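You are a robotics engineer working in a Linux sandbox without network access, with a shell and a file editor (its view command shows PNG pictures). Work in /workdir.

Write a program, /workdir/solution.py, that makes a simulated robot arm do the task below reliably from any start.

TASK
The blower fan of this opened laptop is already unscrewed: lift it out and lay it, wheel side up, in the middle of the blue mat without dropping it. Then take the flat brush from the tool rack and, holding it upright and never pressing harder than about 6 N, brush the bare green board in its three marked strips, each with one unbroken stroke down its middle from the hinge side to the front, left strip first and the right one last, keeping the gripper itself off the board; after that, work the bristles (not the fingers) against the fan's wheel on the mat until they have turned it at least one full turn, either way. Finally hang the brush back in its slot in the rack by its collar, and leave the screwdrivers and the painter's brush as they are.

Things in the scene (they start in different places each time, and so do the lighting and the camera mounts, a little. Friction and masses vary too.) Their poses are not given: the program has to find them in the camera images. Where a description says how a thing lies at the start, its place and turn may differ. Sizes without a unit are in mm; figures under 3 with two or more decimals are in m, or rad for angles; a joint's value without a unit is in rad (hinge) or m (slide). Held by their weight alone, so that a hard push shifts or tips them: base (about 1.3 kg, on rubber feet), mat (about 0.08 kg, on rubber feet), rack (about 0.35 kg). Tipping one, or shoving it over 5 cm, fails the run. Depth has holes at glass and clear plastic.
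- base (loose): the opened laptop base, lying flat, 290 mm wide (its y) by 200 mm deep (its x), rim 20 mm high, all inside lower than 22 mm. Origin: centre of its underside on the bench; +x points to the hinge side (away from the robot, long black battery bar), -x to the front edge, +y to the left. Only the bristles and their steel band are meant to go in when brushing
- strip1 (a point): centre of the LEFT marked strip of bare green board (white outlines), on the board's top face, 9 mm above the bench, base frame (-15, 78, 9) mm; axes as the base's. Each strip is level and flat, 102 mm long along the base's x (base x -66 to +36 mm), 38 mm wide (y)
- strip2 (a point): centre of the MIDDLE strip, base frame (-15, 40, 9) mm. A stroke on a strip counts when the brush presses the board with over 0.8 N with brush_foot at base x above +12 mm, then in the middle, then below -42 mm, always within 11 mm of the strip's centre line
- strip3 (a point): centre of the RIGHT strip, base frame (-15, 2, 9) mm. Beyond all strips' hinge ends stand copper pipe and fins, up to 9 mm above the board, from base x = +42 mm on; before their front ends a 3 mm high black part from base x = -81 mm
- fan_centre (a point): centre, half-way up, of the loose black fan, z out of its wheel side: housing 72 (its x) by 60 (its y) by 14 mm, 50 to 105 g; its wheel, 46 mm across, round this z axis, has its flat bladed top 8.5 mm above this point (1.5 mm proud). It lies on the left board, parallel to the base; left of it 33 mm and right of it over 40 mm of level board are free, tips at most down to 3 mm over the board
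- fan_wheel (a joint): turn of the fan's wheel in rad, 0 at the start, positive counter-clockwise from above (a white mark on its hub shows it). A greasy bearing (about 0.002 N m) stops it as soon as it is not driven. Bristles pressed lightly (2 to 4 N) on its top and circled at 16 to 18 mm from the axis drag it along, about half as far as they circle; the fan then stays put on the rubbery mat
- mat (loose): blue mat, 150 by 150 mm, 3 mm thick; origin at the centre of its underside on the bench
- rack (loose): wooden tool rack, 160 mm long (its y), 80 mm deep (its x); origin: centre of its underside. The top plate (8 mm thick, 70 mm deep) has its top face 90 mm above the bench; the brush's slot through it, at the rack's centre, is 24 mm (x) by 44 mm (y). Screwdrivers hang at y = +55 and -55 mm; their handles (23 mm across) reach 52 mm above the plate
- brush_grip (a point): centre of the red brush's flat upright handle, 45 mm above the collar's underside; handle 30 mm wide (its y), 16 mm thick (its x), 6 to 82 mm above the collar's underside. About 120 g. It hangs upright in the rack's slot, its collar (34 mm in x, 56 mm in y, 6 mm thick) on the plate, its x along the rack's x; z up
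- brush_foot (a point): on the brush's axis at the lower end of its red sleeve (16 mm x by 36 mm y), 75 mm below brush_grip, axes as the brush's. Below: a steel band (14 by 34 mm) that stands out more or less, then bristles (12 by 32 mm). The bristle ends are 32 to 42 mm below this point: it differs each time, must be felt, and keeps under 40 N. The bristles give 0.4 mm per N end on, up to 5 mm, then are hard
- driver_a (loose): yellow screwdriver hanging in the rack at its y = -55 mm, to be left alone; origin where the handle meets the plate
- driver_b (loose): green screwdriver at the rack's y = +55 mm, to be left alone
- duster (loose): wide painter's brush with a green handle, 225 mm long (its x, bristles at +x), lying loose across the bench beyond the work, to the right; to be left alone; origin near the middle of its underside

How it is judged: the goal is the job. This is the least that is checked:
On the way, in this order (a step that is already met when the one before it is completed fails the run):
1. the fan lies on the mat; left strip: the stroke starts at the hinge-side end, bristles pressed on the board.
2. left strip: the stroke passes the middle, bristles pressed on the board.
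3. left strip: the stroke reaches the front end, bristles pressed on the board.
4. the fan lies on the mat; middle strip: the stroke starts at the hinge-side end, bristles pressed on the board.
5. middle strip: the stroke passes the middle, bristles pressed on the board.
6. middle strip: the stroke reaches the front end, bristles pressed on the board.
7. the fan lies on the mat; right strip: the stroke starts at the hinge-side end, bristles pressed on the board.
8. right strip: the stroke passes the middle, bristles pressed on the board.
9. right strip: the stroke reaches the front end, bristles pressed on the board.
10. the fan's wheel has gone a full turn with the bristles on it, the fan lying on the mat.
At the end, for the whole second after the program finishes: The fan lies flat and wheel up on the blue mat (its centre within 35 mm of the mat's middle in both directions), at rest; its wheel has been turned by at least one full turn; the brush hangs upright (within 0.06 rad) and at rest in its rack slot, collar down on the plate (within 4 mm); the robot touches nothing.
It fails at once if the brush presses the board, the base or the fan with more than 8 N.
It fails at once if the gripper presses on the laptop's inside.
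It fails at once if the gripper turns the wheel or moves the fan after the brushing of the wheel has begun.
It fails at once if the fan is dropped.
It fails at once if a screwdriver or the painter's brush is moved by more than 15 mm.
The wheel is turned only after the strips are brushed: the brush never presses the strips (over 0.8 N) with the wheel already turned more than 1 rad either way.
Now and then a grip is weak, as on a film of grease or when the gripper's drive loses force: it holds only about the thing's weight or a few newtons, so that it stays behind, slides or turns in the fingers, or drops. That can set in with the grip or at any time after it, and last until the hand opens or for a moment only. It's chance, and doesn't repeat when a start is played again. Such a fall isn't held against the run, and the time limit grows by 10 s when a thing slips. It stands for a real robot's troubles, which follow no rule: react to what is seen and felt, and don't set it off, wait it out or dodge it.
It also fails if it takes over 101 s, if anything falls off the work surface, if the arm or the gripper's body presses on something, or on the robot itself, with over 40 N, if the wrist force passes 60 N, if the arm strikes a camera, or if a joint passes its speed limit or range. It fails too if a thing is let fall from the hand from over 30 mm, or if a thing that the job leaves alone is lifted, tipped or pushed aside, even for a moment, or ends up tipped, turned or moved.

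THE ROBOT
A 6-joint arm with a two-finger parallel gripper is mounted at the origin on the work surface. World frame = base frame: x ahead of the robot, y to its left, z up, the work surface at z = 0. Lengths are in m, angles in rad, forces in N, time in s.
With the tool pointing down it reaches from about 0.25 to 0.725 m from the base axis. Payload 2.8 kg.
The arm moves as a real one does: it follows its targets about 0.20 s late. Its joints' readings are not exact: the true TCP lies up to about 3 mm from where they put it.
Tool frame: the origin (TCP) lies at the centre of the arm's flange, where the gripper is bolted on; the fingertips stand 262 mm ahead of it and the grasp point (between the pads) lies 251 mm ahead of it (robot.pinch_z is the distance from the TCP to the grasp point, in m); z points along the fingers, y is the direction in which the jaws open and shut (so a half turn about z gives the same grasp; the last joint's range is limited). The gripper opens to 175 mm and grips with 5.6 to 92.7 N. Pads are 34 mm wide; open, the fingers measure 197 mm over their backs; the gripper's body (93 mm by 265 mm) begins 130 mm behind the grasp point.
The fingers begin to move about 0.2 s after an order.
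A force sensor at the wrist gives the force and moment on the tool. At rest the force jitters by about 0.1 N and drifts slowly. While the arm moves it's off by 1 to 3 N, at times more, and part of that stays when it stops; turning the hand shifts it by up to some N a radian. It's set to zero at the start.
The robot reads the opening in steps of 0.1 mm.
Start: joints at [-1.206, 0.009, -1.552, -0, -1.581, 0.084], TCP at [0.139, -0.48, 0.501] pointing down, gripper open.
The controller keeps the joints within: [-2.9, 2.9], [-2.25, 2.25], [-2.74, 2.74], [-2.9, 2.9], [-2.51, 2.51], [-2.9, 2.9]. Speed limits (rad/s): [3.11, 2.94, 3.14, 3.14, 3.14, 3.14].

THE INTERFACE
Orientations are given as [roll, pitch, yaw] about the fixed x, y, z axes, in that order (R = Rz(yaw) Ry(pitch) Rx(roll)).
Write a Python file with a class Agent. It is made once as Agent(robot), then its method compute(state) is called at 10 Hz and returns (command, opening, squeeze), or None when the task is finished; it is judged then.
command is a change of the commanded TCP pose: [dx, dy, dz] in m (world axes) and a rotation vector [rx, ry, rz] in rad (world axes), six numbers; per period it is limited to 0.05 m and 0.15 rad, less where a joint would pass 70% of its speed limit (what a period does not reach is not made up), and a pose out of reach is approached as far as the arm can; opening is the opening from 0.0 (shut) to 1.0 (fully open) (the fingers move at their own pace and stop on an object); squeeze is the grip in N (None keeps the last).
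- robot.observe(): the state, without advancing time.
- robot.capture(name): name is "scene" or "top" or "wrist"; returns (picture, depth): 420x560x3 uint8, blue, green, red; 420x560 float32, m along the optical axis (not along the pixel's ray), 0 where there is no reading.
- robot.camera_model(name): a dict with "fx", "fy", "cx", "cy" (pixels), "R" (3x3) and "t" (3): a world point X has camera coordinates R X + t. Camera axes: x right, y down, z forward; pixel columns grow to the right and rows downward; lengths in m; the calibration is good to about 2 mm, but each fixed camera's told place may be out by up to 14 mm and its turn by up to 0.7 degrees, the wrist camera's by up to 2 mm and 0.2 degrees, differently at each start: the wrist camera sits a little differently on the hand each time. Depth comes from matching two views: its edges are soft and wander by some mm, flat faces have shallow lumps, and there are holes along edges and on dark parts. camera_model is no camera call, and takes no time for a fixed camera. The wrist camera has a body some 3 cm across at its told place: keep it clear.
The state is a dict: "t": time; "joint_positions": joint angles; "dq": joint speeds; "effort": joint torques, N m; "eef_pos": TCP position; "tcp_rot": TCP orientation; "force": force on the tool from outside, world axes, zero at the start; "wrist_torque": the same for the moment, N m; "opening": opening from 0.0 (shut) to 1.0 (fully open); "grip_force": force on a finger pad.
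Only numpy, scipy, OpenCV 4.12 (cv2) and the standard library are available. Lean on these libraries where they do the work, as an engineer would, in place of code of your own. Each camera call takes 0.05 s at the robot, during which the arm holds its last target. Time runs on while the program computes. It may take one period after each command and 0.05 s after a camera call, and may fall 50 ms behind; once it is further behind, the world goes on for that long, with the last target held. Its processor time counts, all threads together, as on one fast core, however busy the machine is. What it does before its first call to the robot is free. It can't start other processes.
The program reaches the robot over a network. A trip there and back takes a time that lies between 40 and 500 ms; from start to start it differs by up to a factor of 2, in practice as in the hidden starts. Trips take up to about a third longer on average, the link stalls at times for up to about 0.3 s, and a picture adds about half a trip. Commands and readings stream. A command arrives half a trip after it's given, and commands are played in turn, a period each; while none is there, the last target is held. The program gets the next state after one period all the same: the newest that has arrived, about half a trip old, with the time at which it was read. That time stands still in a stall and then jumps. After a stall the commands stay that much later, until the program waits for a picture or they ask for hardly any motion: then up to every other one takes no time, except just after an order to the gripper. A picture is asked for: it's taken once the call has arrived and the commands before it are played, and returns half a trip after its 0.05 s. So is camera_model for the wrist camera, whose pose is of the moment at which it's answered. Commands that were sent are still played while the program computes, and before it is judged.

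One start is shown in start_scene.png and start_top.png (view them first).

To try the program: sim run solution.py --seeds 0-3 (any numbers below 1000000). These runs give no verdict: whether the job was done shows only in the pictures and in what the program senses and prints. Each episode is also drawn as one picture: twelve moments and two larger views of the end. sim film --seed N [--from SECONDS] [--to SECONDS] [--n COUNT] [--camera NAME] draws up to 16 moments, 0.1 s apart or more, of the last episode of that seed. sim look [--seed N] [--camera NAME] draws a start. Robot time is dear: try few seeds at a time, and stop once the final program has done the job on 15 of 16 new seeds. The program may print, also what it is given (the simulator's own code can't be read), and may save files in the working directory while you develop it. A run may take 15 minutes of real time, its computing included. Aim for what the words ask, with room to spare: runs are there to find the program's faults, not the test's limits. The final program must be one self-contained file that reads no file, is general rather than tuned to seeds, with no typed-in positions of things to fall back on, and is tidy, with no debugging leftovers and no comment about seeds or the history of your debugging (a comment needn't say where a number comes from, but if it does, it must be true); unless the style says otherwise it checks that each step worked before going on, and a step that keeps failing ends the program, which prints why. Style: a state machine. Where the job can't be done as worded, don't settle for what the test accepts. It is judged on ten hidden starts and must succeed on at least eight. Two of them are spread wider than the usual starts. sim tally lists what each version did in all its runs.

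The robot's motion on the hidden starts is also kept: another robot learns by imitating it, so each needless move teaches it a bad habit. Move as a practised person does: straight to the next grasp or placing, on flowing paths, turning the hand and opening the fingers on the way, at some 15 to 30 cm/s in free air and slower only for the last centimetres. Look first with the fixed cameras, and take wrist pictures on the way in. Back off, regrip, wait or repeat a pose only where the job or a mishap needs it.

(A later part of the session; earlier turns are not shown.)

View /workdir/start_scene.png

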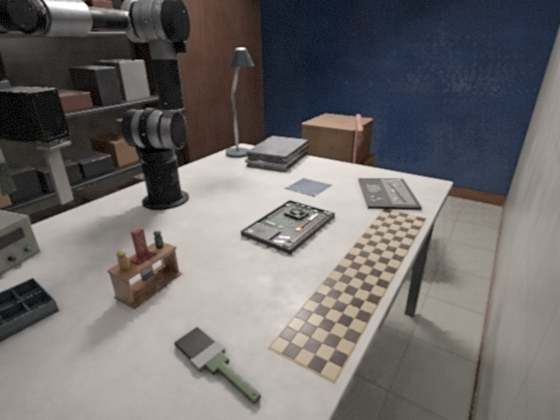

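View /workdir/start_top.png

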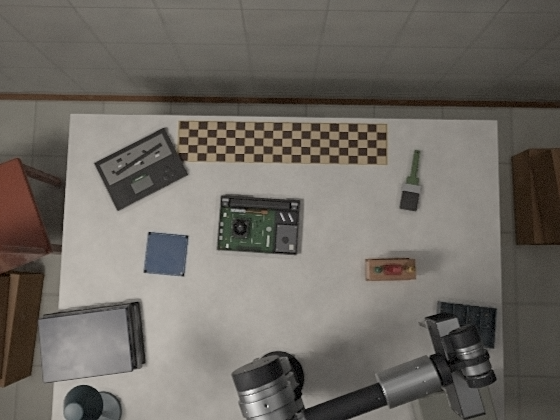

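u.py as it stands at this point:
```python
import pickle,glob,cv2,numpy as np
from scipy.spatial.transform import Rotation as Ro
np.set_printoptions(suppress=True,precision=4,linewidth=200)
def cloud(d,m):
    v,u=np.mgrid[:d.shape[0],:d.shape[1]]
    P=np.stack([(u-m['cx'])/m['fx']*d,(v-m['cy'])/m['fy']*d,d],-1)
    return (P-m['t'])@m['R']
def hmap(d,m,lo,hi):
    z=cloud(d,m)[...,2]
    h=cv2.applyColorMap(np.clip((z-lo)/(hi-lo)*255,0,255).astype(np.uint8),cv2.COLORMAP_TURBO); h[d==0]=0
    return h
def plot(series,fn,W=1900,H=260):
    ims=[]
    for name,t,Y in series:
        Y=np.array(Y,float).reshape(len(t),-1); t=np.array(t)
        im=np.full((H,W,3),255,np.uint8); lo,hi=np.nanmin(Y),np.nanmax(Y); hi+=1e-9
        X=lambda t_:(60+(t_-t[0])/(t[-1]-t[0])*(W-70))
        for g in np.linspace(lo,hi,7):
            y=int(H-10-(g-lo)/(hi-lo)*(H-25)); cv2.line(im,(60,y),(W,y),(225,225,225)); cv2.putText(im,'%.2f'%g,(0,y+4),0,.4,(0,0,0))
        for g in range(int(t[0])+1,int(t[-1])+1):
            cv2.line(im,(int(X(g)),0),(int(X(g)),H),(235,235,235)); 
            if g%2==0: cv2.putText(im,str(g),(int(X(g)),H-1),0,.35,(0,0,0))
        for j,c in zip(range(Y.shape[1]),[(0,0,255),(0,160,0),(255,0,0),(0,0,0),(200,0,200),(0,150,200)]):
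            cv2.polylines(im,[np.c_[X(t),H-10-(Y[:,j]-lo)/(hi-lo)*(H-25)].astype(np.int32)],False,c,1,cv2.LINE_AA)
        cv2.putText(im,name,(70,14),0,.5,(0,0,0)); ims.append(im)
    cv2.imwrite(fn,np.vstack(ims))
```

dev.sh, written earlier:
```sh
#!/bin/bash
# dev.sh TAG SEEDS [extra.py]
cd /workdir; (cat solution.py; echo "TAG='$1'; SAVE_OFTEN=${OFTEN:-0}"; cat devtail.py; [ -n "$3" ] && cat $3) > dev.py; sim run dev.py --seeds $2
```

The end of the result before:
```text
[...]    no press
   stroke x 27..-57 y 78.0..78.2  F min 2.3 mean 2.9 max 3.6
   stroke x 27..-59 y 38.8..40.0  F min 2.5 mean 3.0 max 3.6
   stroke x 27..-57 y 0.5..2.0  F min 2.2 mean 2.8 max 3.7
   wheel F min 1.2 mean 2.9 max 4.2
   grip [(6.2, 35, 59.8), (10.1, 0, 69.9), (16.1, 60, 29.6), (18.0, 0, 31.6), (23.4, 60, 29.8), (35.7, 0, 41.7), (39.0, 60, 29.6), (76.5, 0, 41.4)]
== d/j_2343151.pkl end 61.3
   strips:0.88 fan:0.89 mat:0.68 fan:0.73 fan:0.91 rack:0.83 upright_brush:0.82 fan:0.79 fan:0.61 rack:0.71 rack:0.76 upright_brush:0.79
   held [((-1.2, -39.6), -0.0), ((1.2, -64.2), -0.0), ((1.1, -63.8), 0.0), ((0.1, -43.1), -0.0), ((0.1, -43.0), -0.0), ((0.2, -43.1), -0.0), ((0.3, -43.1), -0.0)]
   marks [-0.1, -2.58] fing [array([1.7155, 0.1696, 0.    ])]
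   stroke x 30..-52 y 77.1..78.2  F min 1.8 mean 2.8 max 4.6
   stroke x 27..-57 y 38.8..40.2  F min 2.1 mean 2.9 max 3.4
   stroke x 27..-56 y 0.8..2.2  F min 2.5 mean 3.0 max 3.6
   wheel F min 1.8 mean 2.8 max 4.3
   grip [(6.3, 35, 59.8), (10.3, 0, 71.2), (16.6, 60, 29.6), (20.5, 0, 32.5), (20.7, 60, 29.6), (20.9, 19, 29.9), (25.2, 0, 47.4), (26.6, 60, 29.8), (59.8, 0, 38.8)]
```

```bash
cd /workdir && md5sum solution.py && sim run solution.py --seeds 100-107
```

```text
1f7bfdc35fd398bcf42fb62124e4b858  solution.py
seed 100: ran (55.37 s, 0.43 s of it while the program computed)
  peaks (forces smoothed over 0.04 s; joint_speed as a share of its limit): {'wrist_N': 4.93, 'joint_speed': 0.31}
  printed:
    54.0 s: done; the wheel has made 1.19 turns
seed 101: ran (56.13 s, 0.47 s of it while the program computed)
  peaks (forces smoothed over 0.04 s; joint_speed as a share of its limit): {'wrist_N': 2.96, 'joint_speed': 0.24}
  printed:
    54.8 s: done; the wheel has made 1.34 turns
seed 102: ran (55.49 s, 0.47 s of it while the program computed)
  peaks (forces smoothed over 0.04 s; joint_speed as a share of its limit): {'wrist_N': 3.32, 'joint_speed': 0.27}
  printed:
    54.1 s: done; the wheel has made 1.32 turns
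seed 103: ran (56.21 s, 0.43 s of it while the program computed)
  peaks (forces smoothed over 0.04 s; joint_speed as a share of its limit): {'wrist_N': 4.85, 'joint_speed': 0.23}
  printed:
    54.9 s: done; the wheel has made 1.23 turns
seed 104: ran (55.58 s, 0.46 s of it while the program computed)
  peaks (forces smoothed over 0.04 s; joint_speed as a share of its limit): {'wrist_N': 3.04, 'joint_speed': 0.26}
  printed:
    54.2 s: done; the wheel has made 1.29 turns
seed 105: ran (56.87 s, 0.52 s of it while the program computed)
  peaks (forces smoothed over 0.04 s; joint_speed as a share of its limit): {'wrist_N': 2.93, 'joint_speed': 0.25}
  printed:
    55.5 s: done; the wheel has made 1.27 turns
seed 106: ran (57.78 s, 0.45 s of it while the program computed)
  peaks (forces smoothed over 0.04 s; joint_speed as a share of its limit): {'wrist_N': 3.97, 'joint_speed': 0.24}
  printed:
    56.4 s: done; the wheel has made 1.19 turns
seed 107: ran (58.77 s, 0.56 s of it while the program computed)
  peaks (forces smoothed over 0.04 s; joint_speed as a share of its limit): {'wrist_N': 2.87, 'joint_speed': 0.25}
  printed:
    16.4 s: in feel_board: the grip has gone weak; going to hang_brush
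    57.4 s: done; the wheel has made 1.17 turns
seed 100 drawn, picture: /workdir/pics/film_45_100.png
seed 101 drawn, picture: /workdir/pics/film_45_101.png
seed 102 drawn, picture: /workdir/pics/film_45_102.png
seed 103 drawn, picture: /workdir/pics/film_45_103.png
seed 104 drawn, picture: /workdir/pics/film_45_104.png
seed 105 drawn, picture: /workdir/pics/film_45_105.png
seed 106 drawn, picture: /workdir/pics/film_45_106.png
seed 107 drawn, picture: /workdir/pics/film_45_107.png
8 run
```

View /workdir/pics/film_45_100.png

View /workdir/pics/film_45_107.png

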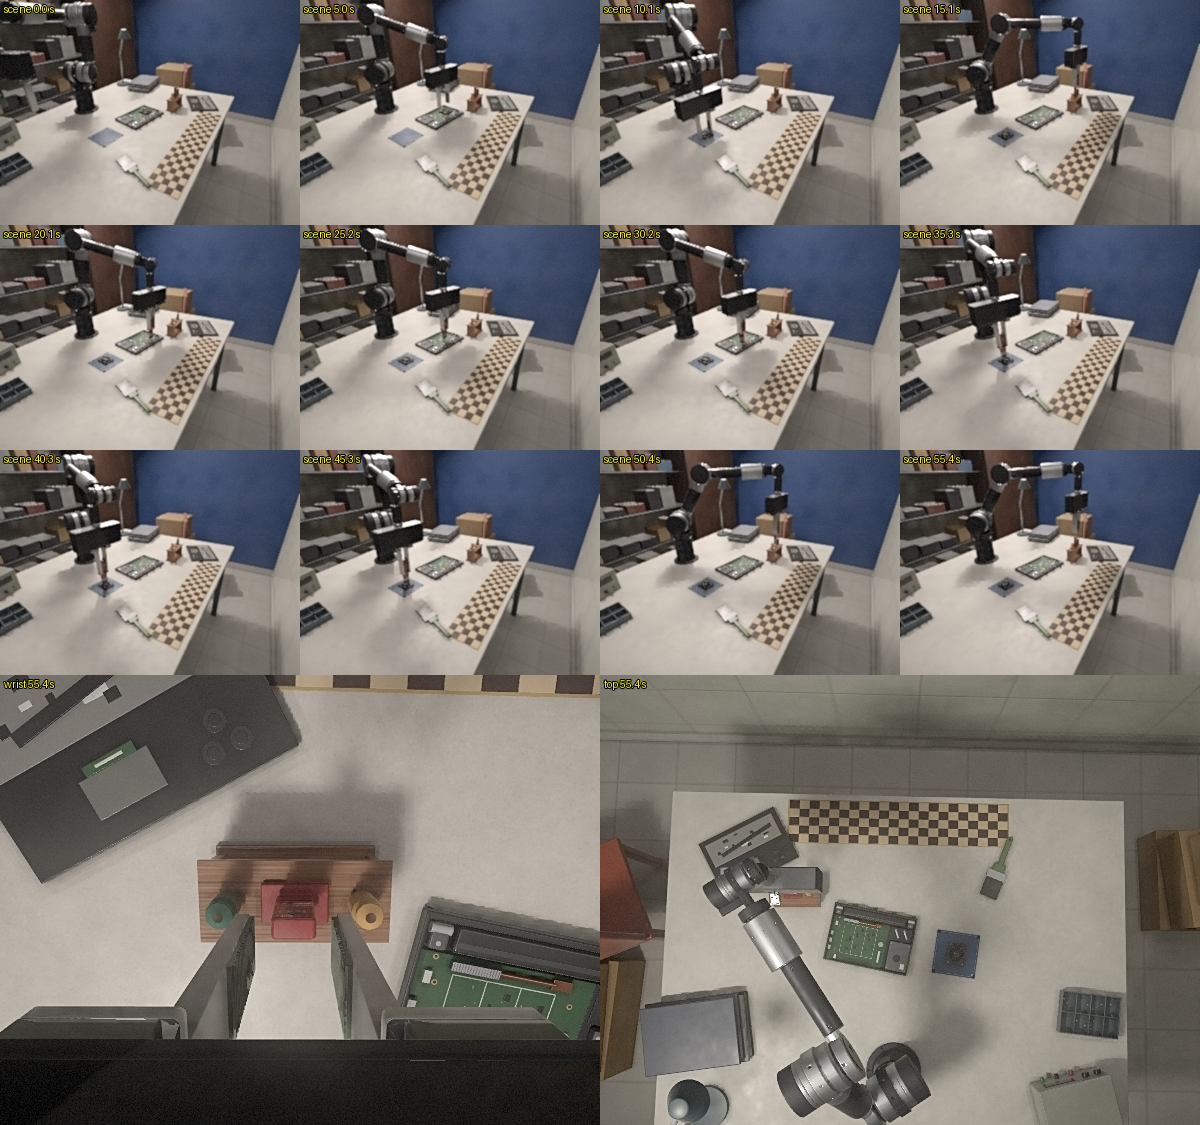

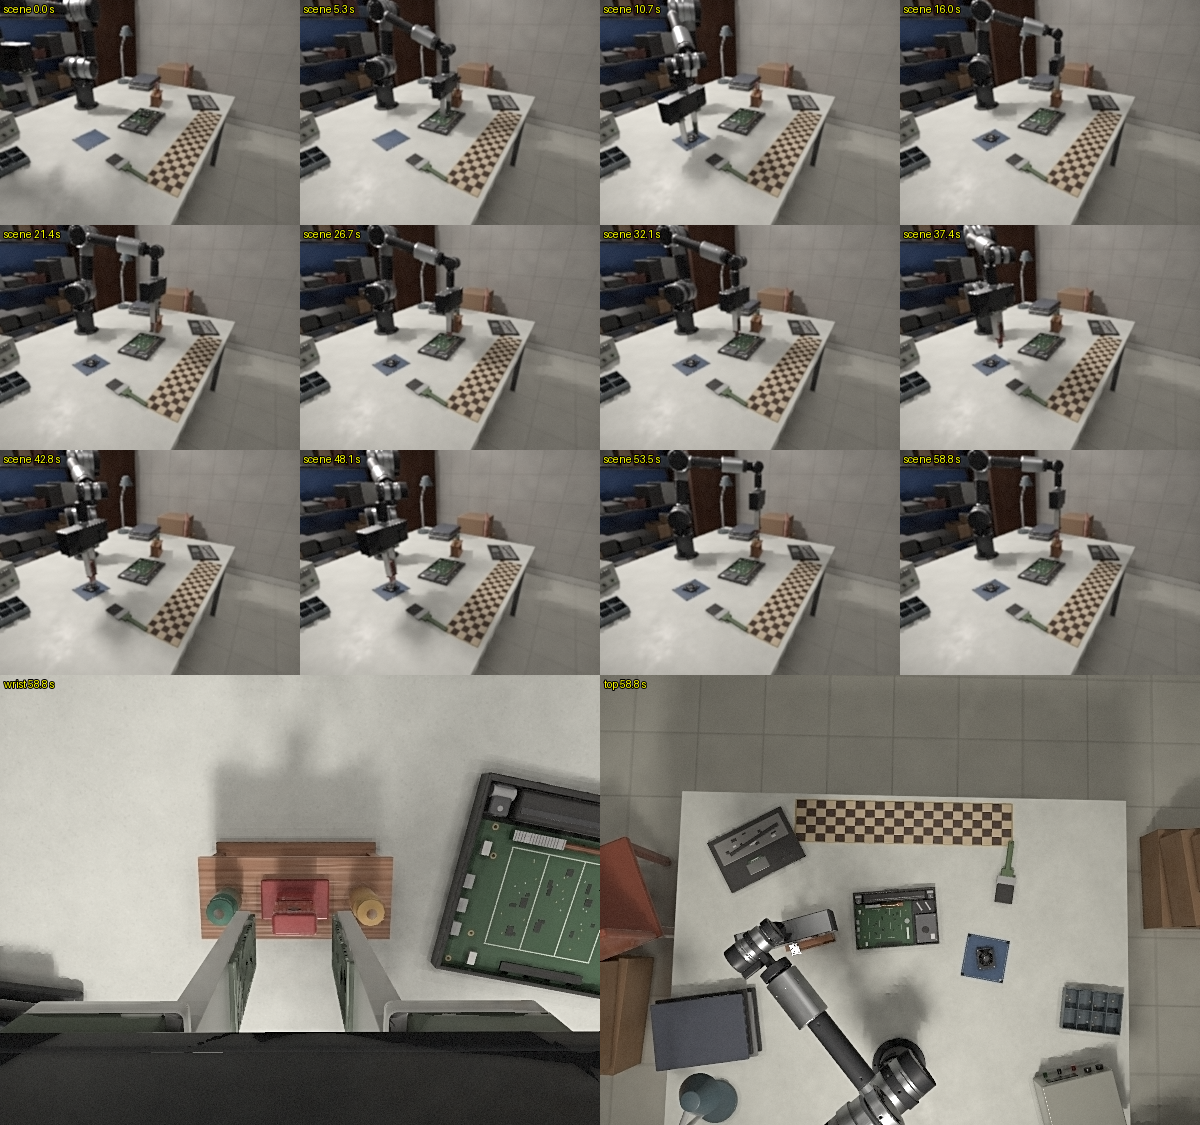

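```bash
cd /workdir && sim run solution.py --seeds 108-115; sim tally | tail -4
```

```text
seed 108: ran (53.61 s, 0.43 s of it while the program computed)
  peaks (forces smoothed over 0.04 s; joint_speed as a share of its limit): {'wrist_N': 3.12, 'joint_speed': 0.25}
  printed:
    52.3 s: done; the wheel has made 1.22 turns
seed 109: ran (57.36 s, 0.53 s of it while the program computed)
  peaks (forces smoothed over 0.04 s; joint_speed as a share of its limit): {'wrist_N': 6.58, 'joint_speed': 0.26}
  printed:
    56.0 s: done; the wheel has made 1.24 turns
seed 110: ran (58.95 s, 0.48 s of it while the program computed)
  peaks (forces smoothed over 0.04 s; joint_speed as a share of its limit): {'wrist_N': 5.15, 'joint_speed': 0.25}
  printed:
    57.6 s: done; the wheel has made 1.18 turns
seed 111: ran (60.58 s, 0.52 s of it while the program computed)
  peaks (forces smoothed over 0.04 s; joint_speed as a share of its limit): {'wrist_N': 4.34, 'joint_speed': 0.26}
  printed:
    59.2 s: done; the wheel has made 1.66 turns
seed 112: ran (56.99 s, 0.5 s of it while the program computed)
  peaks (forces smoothed over 0.04 s; joint_speed as a share of its limit): {'wrist_N': 3.96, 'joint_speed': 0.26}
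  printed:
    55.6 s: done; the wheel has made 1.25 turns
seed 113: ran (55.18 s, 0.41 s of it while the program computed)
  peaks (forces smoothed over 0.04 s; joint_speed as a share of its limit): {'wrist_N': 4.4, 'joint_speed': 0.23}
  printed:
    53.8 s: done; the wheel has made 1.28 turns
seed 114: ran (57.03 s, 0.49 s of it while the program computed)
  peaks (forces smoothed over 0.04 s; joint_speed as a share of its limit): {'wrist_N': 4.67, 'joint_speed': 0.28}
  printed:
    15.7 s: in feel_board: the grip has gone weak; going to hang_brush
    55.7 s: done; the wheel has made 1.29 turns
seed 115: ran (61.75 s, 0.52 s of it while the program computed)
  peaks (forces smoothed over 0.04 s; joint_speed as a share of its limit): {'wrist_N': 2.86, 'joint_speed': 0.26}
  printed:
    17.3 s: in feel_board: the grip has gone weak; going to hang_brush
    60.4 s: done; the wheel has made 1.19 turns
seed 108 drawn, picture: /workdir/pics/film_53_108.png
seed 109 drawn, picture: /workdir/pics/film_53_109.png
seed 110 drawn, picture: /workdir/pics/film_53_110.png
seed 111 drawn, picture: /workdir/pics/film_53_111.png
seed 112 drawn, picture: /workdir/pics/film_53_112.png
seed 113 drawn, picture: /workdir/pics/film_53_113.png
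seed 114 drawn, picture: /workdir/pics/film_53_114.png
seed 115 drawn, picture: /workdir/pics/film_53_115.png
8 run
version 9, dev.py: 4 runs, on seeds 25-28; peak wrist force 46 N, highest fall 105 mm, largest shift of a thing to be left alone 0 mm
version 10, dev.py: 1 runs, on seeds 26; peak wrist force 4 N, highest fall 103 mm, largest shift of a thing to be left alone 0 mm
version 11, dev.py: 1 runs, on seeds 28; peak wrist force 6 N, highest fall 36 mm, largest shift of a thing to be left alone 0 mm
version 12, solution.py as it stands: 16 runs, on seeds 100-115; peak wrist force 7 N, highest fall 0 mm, largest shift of a thing to be left alone 0 mm
```

```bash
cd /workdir && python3 - <<'EOF'
import cv2,numpy as np,glob
T=[]
for s in range(100,116):
    im=cv2.imread(glob.glob(f'pics/film_*_{s}.png')[0])
    a=im[775:1000,170:420]; b=cv2.resize(im[790:1060,780:1080],(250,225))
    t=np.hstack([a,b]); cv2.putText(t,str(s),(4,18),0,.6,(0,255,255),2); T.append(t)
cv2.imwrite('ends.png',np.vstack([np.hstack(T[i:i+4]) for i in range(0,16,4)]))
EOF
sim film --seed 111 --from 38 --to 52 --n 16 --camera wrist; ./dev.sh k 109-110; python3 summ.py d/k_*
```

View /workdir/ends.png

```text
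picture: /workdir/pics/part_3_111.png
seed 109: ran (57.6 s, 0.55 s of it while the program computed)
  peaks (forces smoothed over 0.04 s; joint_speed as a share of its limit): {'wrist_N': 4.67, 'joint_speed': 0.26}
  printed:
    56.2 s: done; the wheel has made 1.24 turns
    LOG /workdir/d/k_2692090.pkl
    0.2:find_laptop 3.8:grasp_fan 6.0:lay_fan 10.8:find_brush 14.9:grasp_brush 17.2:feel_board 23.7:stroke 33.4:feel_wheel 38.9:turn_wheel 47.8:hang_brush 56.0:end
seed 110: ran (58.81 s, 0.55 s of it while the program computed)
  peaks (forces smoothed over 0.04 s; joint_speed as a share of its limit): {'wrist_N': 5.15, 'joint_speed': 0.25}
  printed:
    57.4 s: done; the wheel has made 1.18 turns
    LOG /workdir/d/k_2695009.pkl
    0.1:find_laptop 3.6:grasp_fan 6.0:lay_fan 10.8:find_brush 15.0:grasp_brush 17.3:feel_board 24.4:stroke 34.1:feel_wheel 39.6:turn_wheel 48.4:hang_brush 57.0:end
seed 109 drawn, picture: /workdir/pics/film_55_109.png
seed 110 drawn, picture: /workdir/pics/film_55_110.png
2 run
== d/k_2692090.pkl end 56.0
   strips:0.81 fan:0.85 mat:0.70 fan:0.73 fan:0.89 rack:0.86 upright_brush:0.80 fan:0.82 fan:0.59 rack:0.71 rack:0.74 upright_brush:0.78
   held [((-0.6, -40.0), -0.0), ((-0.6, -40.0), -0.0), ((-0.6, -40.1), -0.0), ((-0.8, -40.2), -0.0)]
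   marks [-0.07, 1.46] fing [array([ 1.4711, -2.7132,  0.    ])]
   stroke x 26..-58 y 78.0..78.4  F min 2.2 mean 3.1 max 3.9
   stroke x 27..-53 y 38.8..40.4  F min 2.3 mean 2.9 max 3.3
   stroke x 28..-58 y 1.0..2.5  F min 2.5 mean 3.1 max 4.0
   wheel F min 0.8 mean 2.8 max 4.6
   grip [(6.0, 35, 59.8), (10.8, 0, 61.6), (17.2, 60, 29.6), (54.5, 0, 40.3)]
== d/k_2695009.pkl end 57.0
   strips:0.87 fan:0.86 mat:0.72 fan:0.71 fan:0.85 rack:0.85 upright_brush:0.82 fan:0.82 fan:0.58 rack:0.71 rack:0.74 upright_brush:0.82
   held [((-0.7, -39.8), 0.0), ((-0.7, -39.7), 0.0), ((-0.6, -39.8), -0.0), ((-0.8, -39.7), 0.0)]
   marks [0.02, 1.18] fing [array([-0.3969, -0.777 ,  0.    ])]
   stroke x 26..-58 y 78.1..78.3  F min 2.2 mean 2.9 max 3.7
   stroke x 27..-55 y 38.7..40.0  F min 2.2 mean 2.8 max 3.8
   stroke x 27..-53 y 0.8..2.0  F min 2.5 mean 3.4 max 4.0
   wheel F min 1.9 mean 2.8 max 3.8
   grip [(6.0, 35, 59.8), (10.7, 0, 61.6), (17.3, 60, 29.6), (55.4, 0, 31.4)]
```

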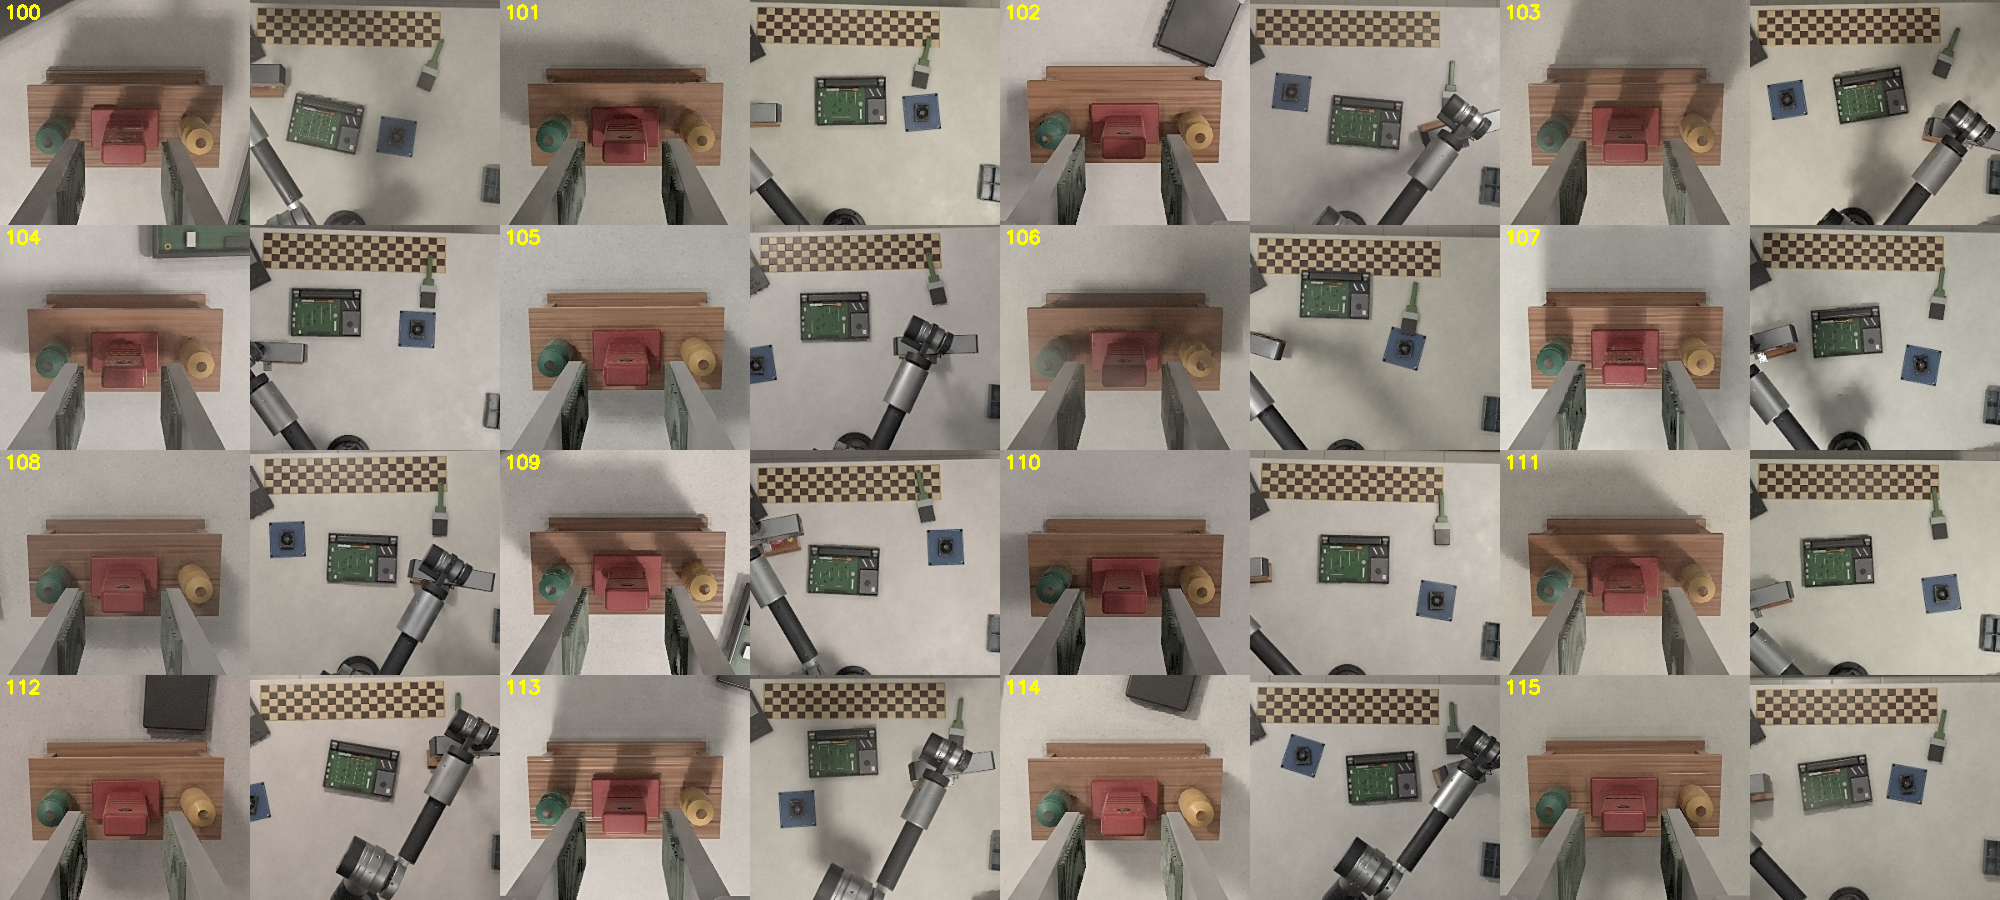

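View /workdir/pics/part_3_111.png

```bash
cd /workdir && python3 - <<'EOF'
from u import *
import glob
for f in sorted(glob.glob('d/k_*')):
    L=pickle.load(open(f,'rb'))['log']; print(f)
    by={}
    for l in L: by.setdefault(l['name'],[]).append((np.linalg.norm(l['st']['force']),l['st']['t'],l['st']['force']))
    for k,v in by.items():
        m=max(v,key=lambda x:x[0]); print('  ',k,'%.1f at %.1f'%m[:2],m[2].round(1))
EOF
```

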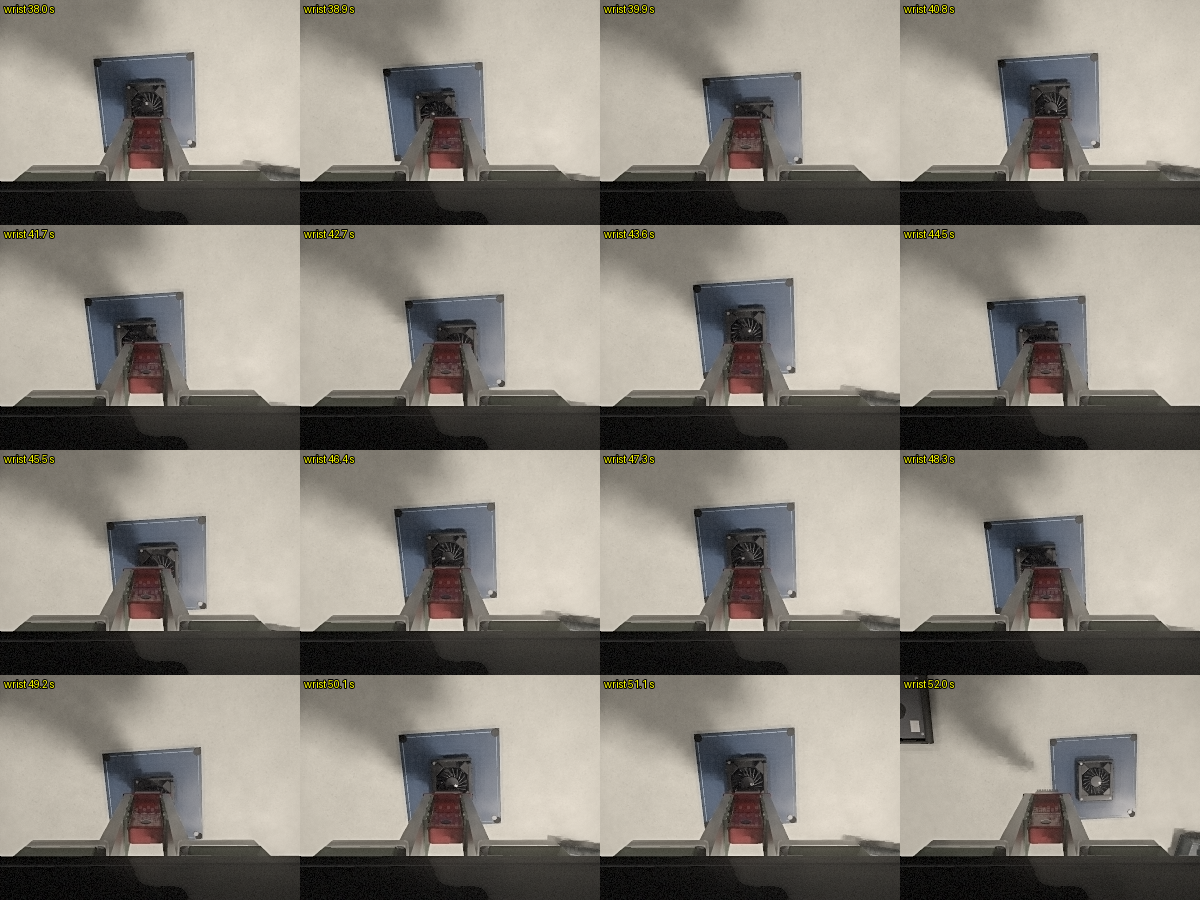

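```text
d/k_2692090.pkl
   find_laptop 2.8 at 1.5 [-0.2 -1.8 -2.2]
   grasp_fan 3.1 at 5.1 [ 2.5 -1.3 -1.1]
   lay_fan 5.0 at 6.3 [-0.  -2.   4.6]
   find_brush 4.0 at 13.7 [ 2.6 -3.   0.7]
   grasp_brush 3.5 at 15.8 [ 2.6 -2.1  0.8]
   feel_board 5.0 at 19.2 [ 1.7 -4.2 -2.3]
   stroke 5.1 at 24.7 [ 3.9 -1.4  2.9]
   feel_wheel 3.5 at 34.5 [ 2.9 -2.   0.3]
   turn_wheel 4.4 at 41.0 [ 0.8 -2.3  3.6]
   hang_brush 4.1 at 48.9 [ 1.9 -3.5  0.9]
   end 2.3 at 56.0 [ 1.5 -1.8  0.1]
d/k_2695009.pkl
   find_laptop 5.6 at 3.5 [0.3 5.6 0.3]
   grasp_fan 6.5 at 4.8 [ 1.6  6.3 -0.3]
   lay_fan 7.3 at 6.3 [0.2 5.1 5.2]
   find_brush 7.0 at 13.6 [-0.6  6.9 -0.7]
   grasp_brush 5.8 at 15.9 [-0.   5.8  0.9]
   feel_board 7.2 at 18.7 [ 0.2  7.1 -0.6]
   stroke 6.6 at 27.2 [-0.6  6.3 -1.8]
   feel_wheel 6.3 at 35.1 [ 0.6  6.3 -0.2]
   turn_wheel 6.6 at 40.5 [0.4 6.2 2.3]
   hang_brush 7.3 at 52.3 [-0.7  7.2 -1. ]
   end 5.3 at 57.0 [-0.1  5.3  0. ]
```

```bash
cd /workdir && python3 - <<'EOF'
from u import *
import glob
im=cv2.imread('pics/part_3_111.png')
P=[(147,103),(1050,105),(747,330),(447,556),(747,556),(452,780),(748,780)]
cv2.imwrite('z.png',np.hstack([cv2.resize(im[y-20:y+20,x-20:x+20],None,fx=6,fy=6,interpolation=cv2.INTER_CUBIC) for x,y in P]))
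for f in sorted(glob.glob('d/k_*')):
    o=pickle.load(open(f,'rb')); L=o['log']; print(f, [r[0][2].round(4) for n,r in o['notes'] if n in('locate_strips','locate_fan')][:2])
    for l in L:
        if 5.2<l['st']['t']<6.9 or 9.8<l['st']['t']<10.9: print('  %.2f %s z=%.1f F=%s gap %.1f grip %.0f'%(l['st']['t'],l['name'],l['seen'][2]*1e3,l['st']['force'].round(1),l['st']['opening']*175,l['st']['grip_force']))
EOF
```

View /workdir/z.png

```text
d/k_2692090.pkl [np.float64(0.0119), np.float64(0.0254)]
  5.28 grasp_fan z=34.6 F=[ 1.3 -2.2 -0. ] gap 78.0 grip 0
  5.38 grasp_fan z=30.1 F=[ 0.4 -2.   0.6] gap 78.0 grip 0
  5.47 grasp_fan z=25.7 F=[ 0.8 -1.5  0.2] gap 78.0 grip 0
  5.58 grasp_fan z=21.3 F=[ 0.6 -1.3 -0.5] gap 78.0 grip 0
  5.67 grasp_fan z=18.9 F=[ 0.9 -1.9 -0.3] gap 78.0 grip 0
  5.73 grasp_fan z=18.2 F=[ 0.9 -1.7 -0.3] gap 78.0 grip 0
  5.73 grasp_fan z=18.2 F=[ 0.9 -1.7 -0.3] gap 78.0 grip 0
  5.97 lay_fan z=17.6 F=[ 0.8 -1.8  2. ] gap 59.8 grip 35
  6.08 lay_fan z=17.6 F=[ 0.7 -1.9  2. ] gap 59.8 grip 35
  6.18 lay_fan z=17.6 F=[ 0.2 -2.   2.6] gap 59.8 grip 35
  6.28 lay_fan z=17.6 F=[-0.  -2.   4.6] gap 59.8 grip 35
  6.37 lay_fan z=17.6 F=[ 1.  -1.6  3.6] gap 59.8 grip 35
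  6.47 lay_fan z=19.6 F=[-0.1 -1.1 -2.3] gap 59.8 grip 35
  6.58 lay_fan z=29.6 F=[ 0.7 -2.5 -0.2] gap 59.8 grip 35
  6.67 lay_fan z=40.8 F=[ 0.5 -0.4  0.5] gap 59.8 grip 35
  6.78 lay_fan z=48.0 F=[ 1.  -0.2  0.3] gap 59.8 grip 35
  6.88 lay_fan z=50.7 F=[ 1.3 -0.9 -1.1] gap 59.8 grip 35
  9.85 lay_fan z=32.1 F=[ 0.1 -1.9 -1.2] gap 59.8 grip 35
  9.95 lay_fan z=24.8 F=[ 0.8 -1.7 -1.9] gap 59.8 grip 35
  10.06 lay_fan z=20.7 F=[ 1.2 -1.7 -0.4] gap 59.8 grip 35
  10.15 lay_fan z=18.6 F=[ 0.9 -1.9 -0.2] gap 59.8 grip 35
  10.25 lay_fan z=16.5 F=[ 0.7 -1.8 -0.1] gap 59.8 grip 35
  10.34 lay_fan z=14.7 F=[ 1.  -1.9 -0.6] gap 59.8 grip 35
  10.39 lay_fan z=13.9 F=[ 1.1 -1.8 -0.7] gap 59.8 grip 35
  10.55 lay_fan z=12.8 F=[ 1.  -1.7 -0.4] gap 59.8 grip 35
  10.64 lay_fan z=12.7 F=[ 1.2 -1.7 -0.4] gap 59.8 grip 35
  10.76 lay_fan z=12.6 F=[ 0.9 -1.7  0.2] gap 61.6 grip 0
  10.79 find_brush z=12.6 F=[ 0.9 -1.7  0.1] gap 66.7 grip 0
d/k_2695009.pkl [np.float64(0.0119), np.float64(0.0255)]
  5.23 grasp_fan z=35.5 F=[ 0.8  4.9 -0.5] gap 78.0 grip 0
  5.31 grasp_fan z=30.3 F=[ 0.5  4.8 -0.4] gap 78.0 grip 0
  5.42 grasp_fan z=24.3 F=[-0.   4.4  0.3] gap 78.0 grip 0
  5.53 grasp_fan z=20.5 F=[ 0.7  4.6 -0.7] gap 78.0 grip 0
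  5.63 grasp_fan z=18.7 F=[ 0.6  4.9 -0.2] gap 78.0 grip 0
  5.70 grasp_fan z=18.2 F=[0.6 5.  0.1] gap 78.0 grip 0
  5.83 grasp_fan z=17.8 F=[ 0.5  4.6 -0.1] gap 77.0 grip 0
  5.92 grasp_fan z=17.6 F=[0.6 2.4 0.6] gap 60.5 grip 0
  6.03 lay_fan z=17.6 F=[0.2 5.  2.2] gap 59.8 grip 35
  6.13 lay_fan z=17.6 F=[0.3 5.  2.3] gap 59.8 grip 35
  6.22 lay_fan z=17.6 F=[0.2 5.2 2.7] gap 59.8 grip 35
  6.30 lay_fan z=17.6 F=[0.2 5.1 5.2] gap 59.8 grip 35
  6.43 lay_fan z=17.6 F=[2.3 5.4 3. ] gap 59.8 grip 35
  6.53 lay_fan z=20.2 F=[ 0.4  4.8 -2.3] gap 59.8 grip 35
  6.64 lay_fan z=30.8 F=[ 1.3  4.5 -1.1] gap 59.8 grip 35
  6.72 lay_fan z=40.2 F=[0.7 6.6 0.5] gap 59.8 grip 35
  6.83 lay_fan z=49.1 F=[0.  6.2 0.8] gap 59.8 grip 35
  9.82 lay_fan z=36.1 F=[ 0.4  6.  -0.8] gap 59.8 grip 35
  9.92 lay_fan z=27.8 F=[ 0.8  5.1 -0.1] gap 59.8 grip 35
  10.02 lay_fan z=22.6 F=[ 0.1  4.6 -1.1] gap 59.8 grip 35
  10.11 lay_fan z=19.8 F=[ 0.8  5.1 -0.5] gap 59.8 grip 35
  10.19 lay_fan z=17.9 F=[ 0.5  4.3 -0.3] gap 59.8 grip 35
  10.31 lay_fan z=15.5 F=[ 0.7  4.9 -0.5] gap 59.8 grip 35
  10.42 lay_fan z=13.7 F=[ 0.4  4.7 -0.7] gap 59.8 grip 35
  10.52 lay_fan z=12.9 F=[ 0.2  4.8 -0.8] gap 59.8 grip 35
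  10.61 lay_fan z=12.7 F=[ 0.3  4.8 -0.5] gap 59.8 grip 35
  10.71 lay_fan z=12.6 F=[0.4 4.6 0.1] gap 61.6 grip 0
  10.82 find_brush z=12.5 F=[ 0.4  4.8 -0. ] gap 75.6 grip 0
```

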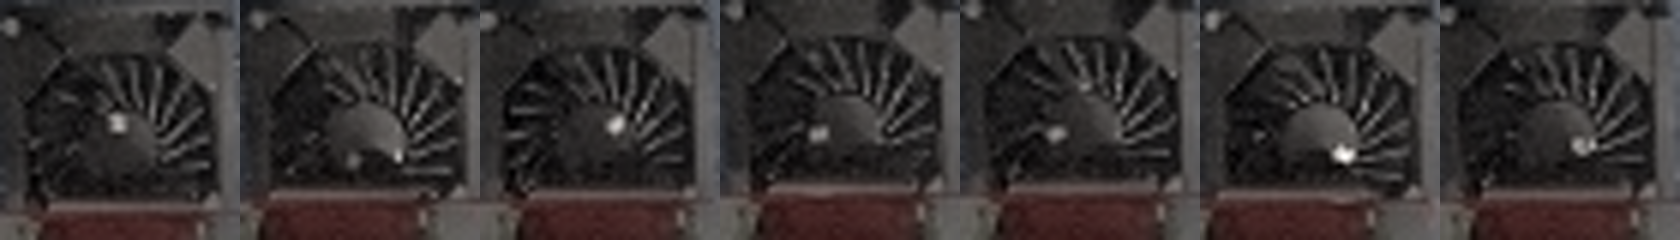

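```bash
cd /workdir && python3 -c "
import cv2,numpy as np,glob
cv2.imwrite('z.png',np.hstack([cv2.imread(glob.glob(f'pics/film_*_{s}.png')[0])[675:,600:] for s in (105,112)]))"; md5sum solution.py; grep -n -i -E "seed|debug|open\(|pickle|TODO" solution.py; sim tally | tail -3
```

View /workdir/z.png

```text
1f7bfdc35fd398bcf42fb62124e4b858  solution.py
version 11, dev.py: 1 runs, on seeds 28; peak wrist force 6 N, highest fall 36 mm, largest shift of a thing to be left alone 0 mm
version 12, solution.py as it stands: 16 runs, on seeds 100-115; peak wrist force 7 N, highest fall 0 mm, largest shift of a thing to be left alone 0 mm
version 13, dev.py: 2 runs, on seeds 109-110; peak wrist force 5 N, highest fall 0 mm, largest shift of a thing to be left alone 0 mm
```

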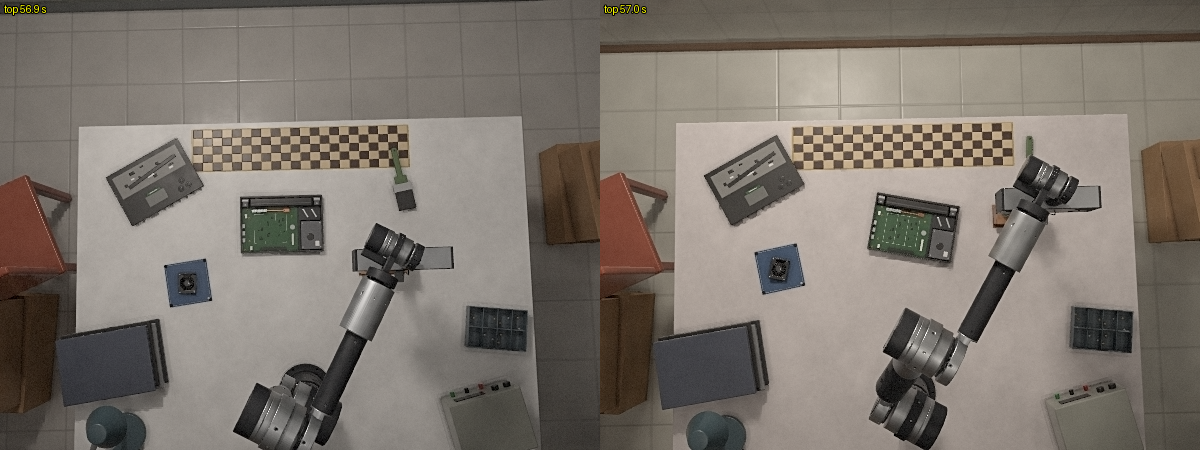

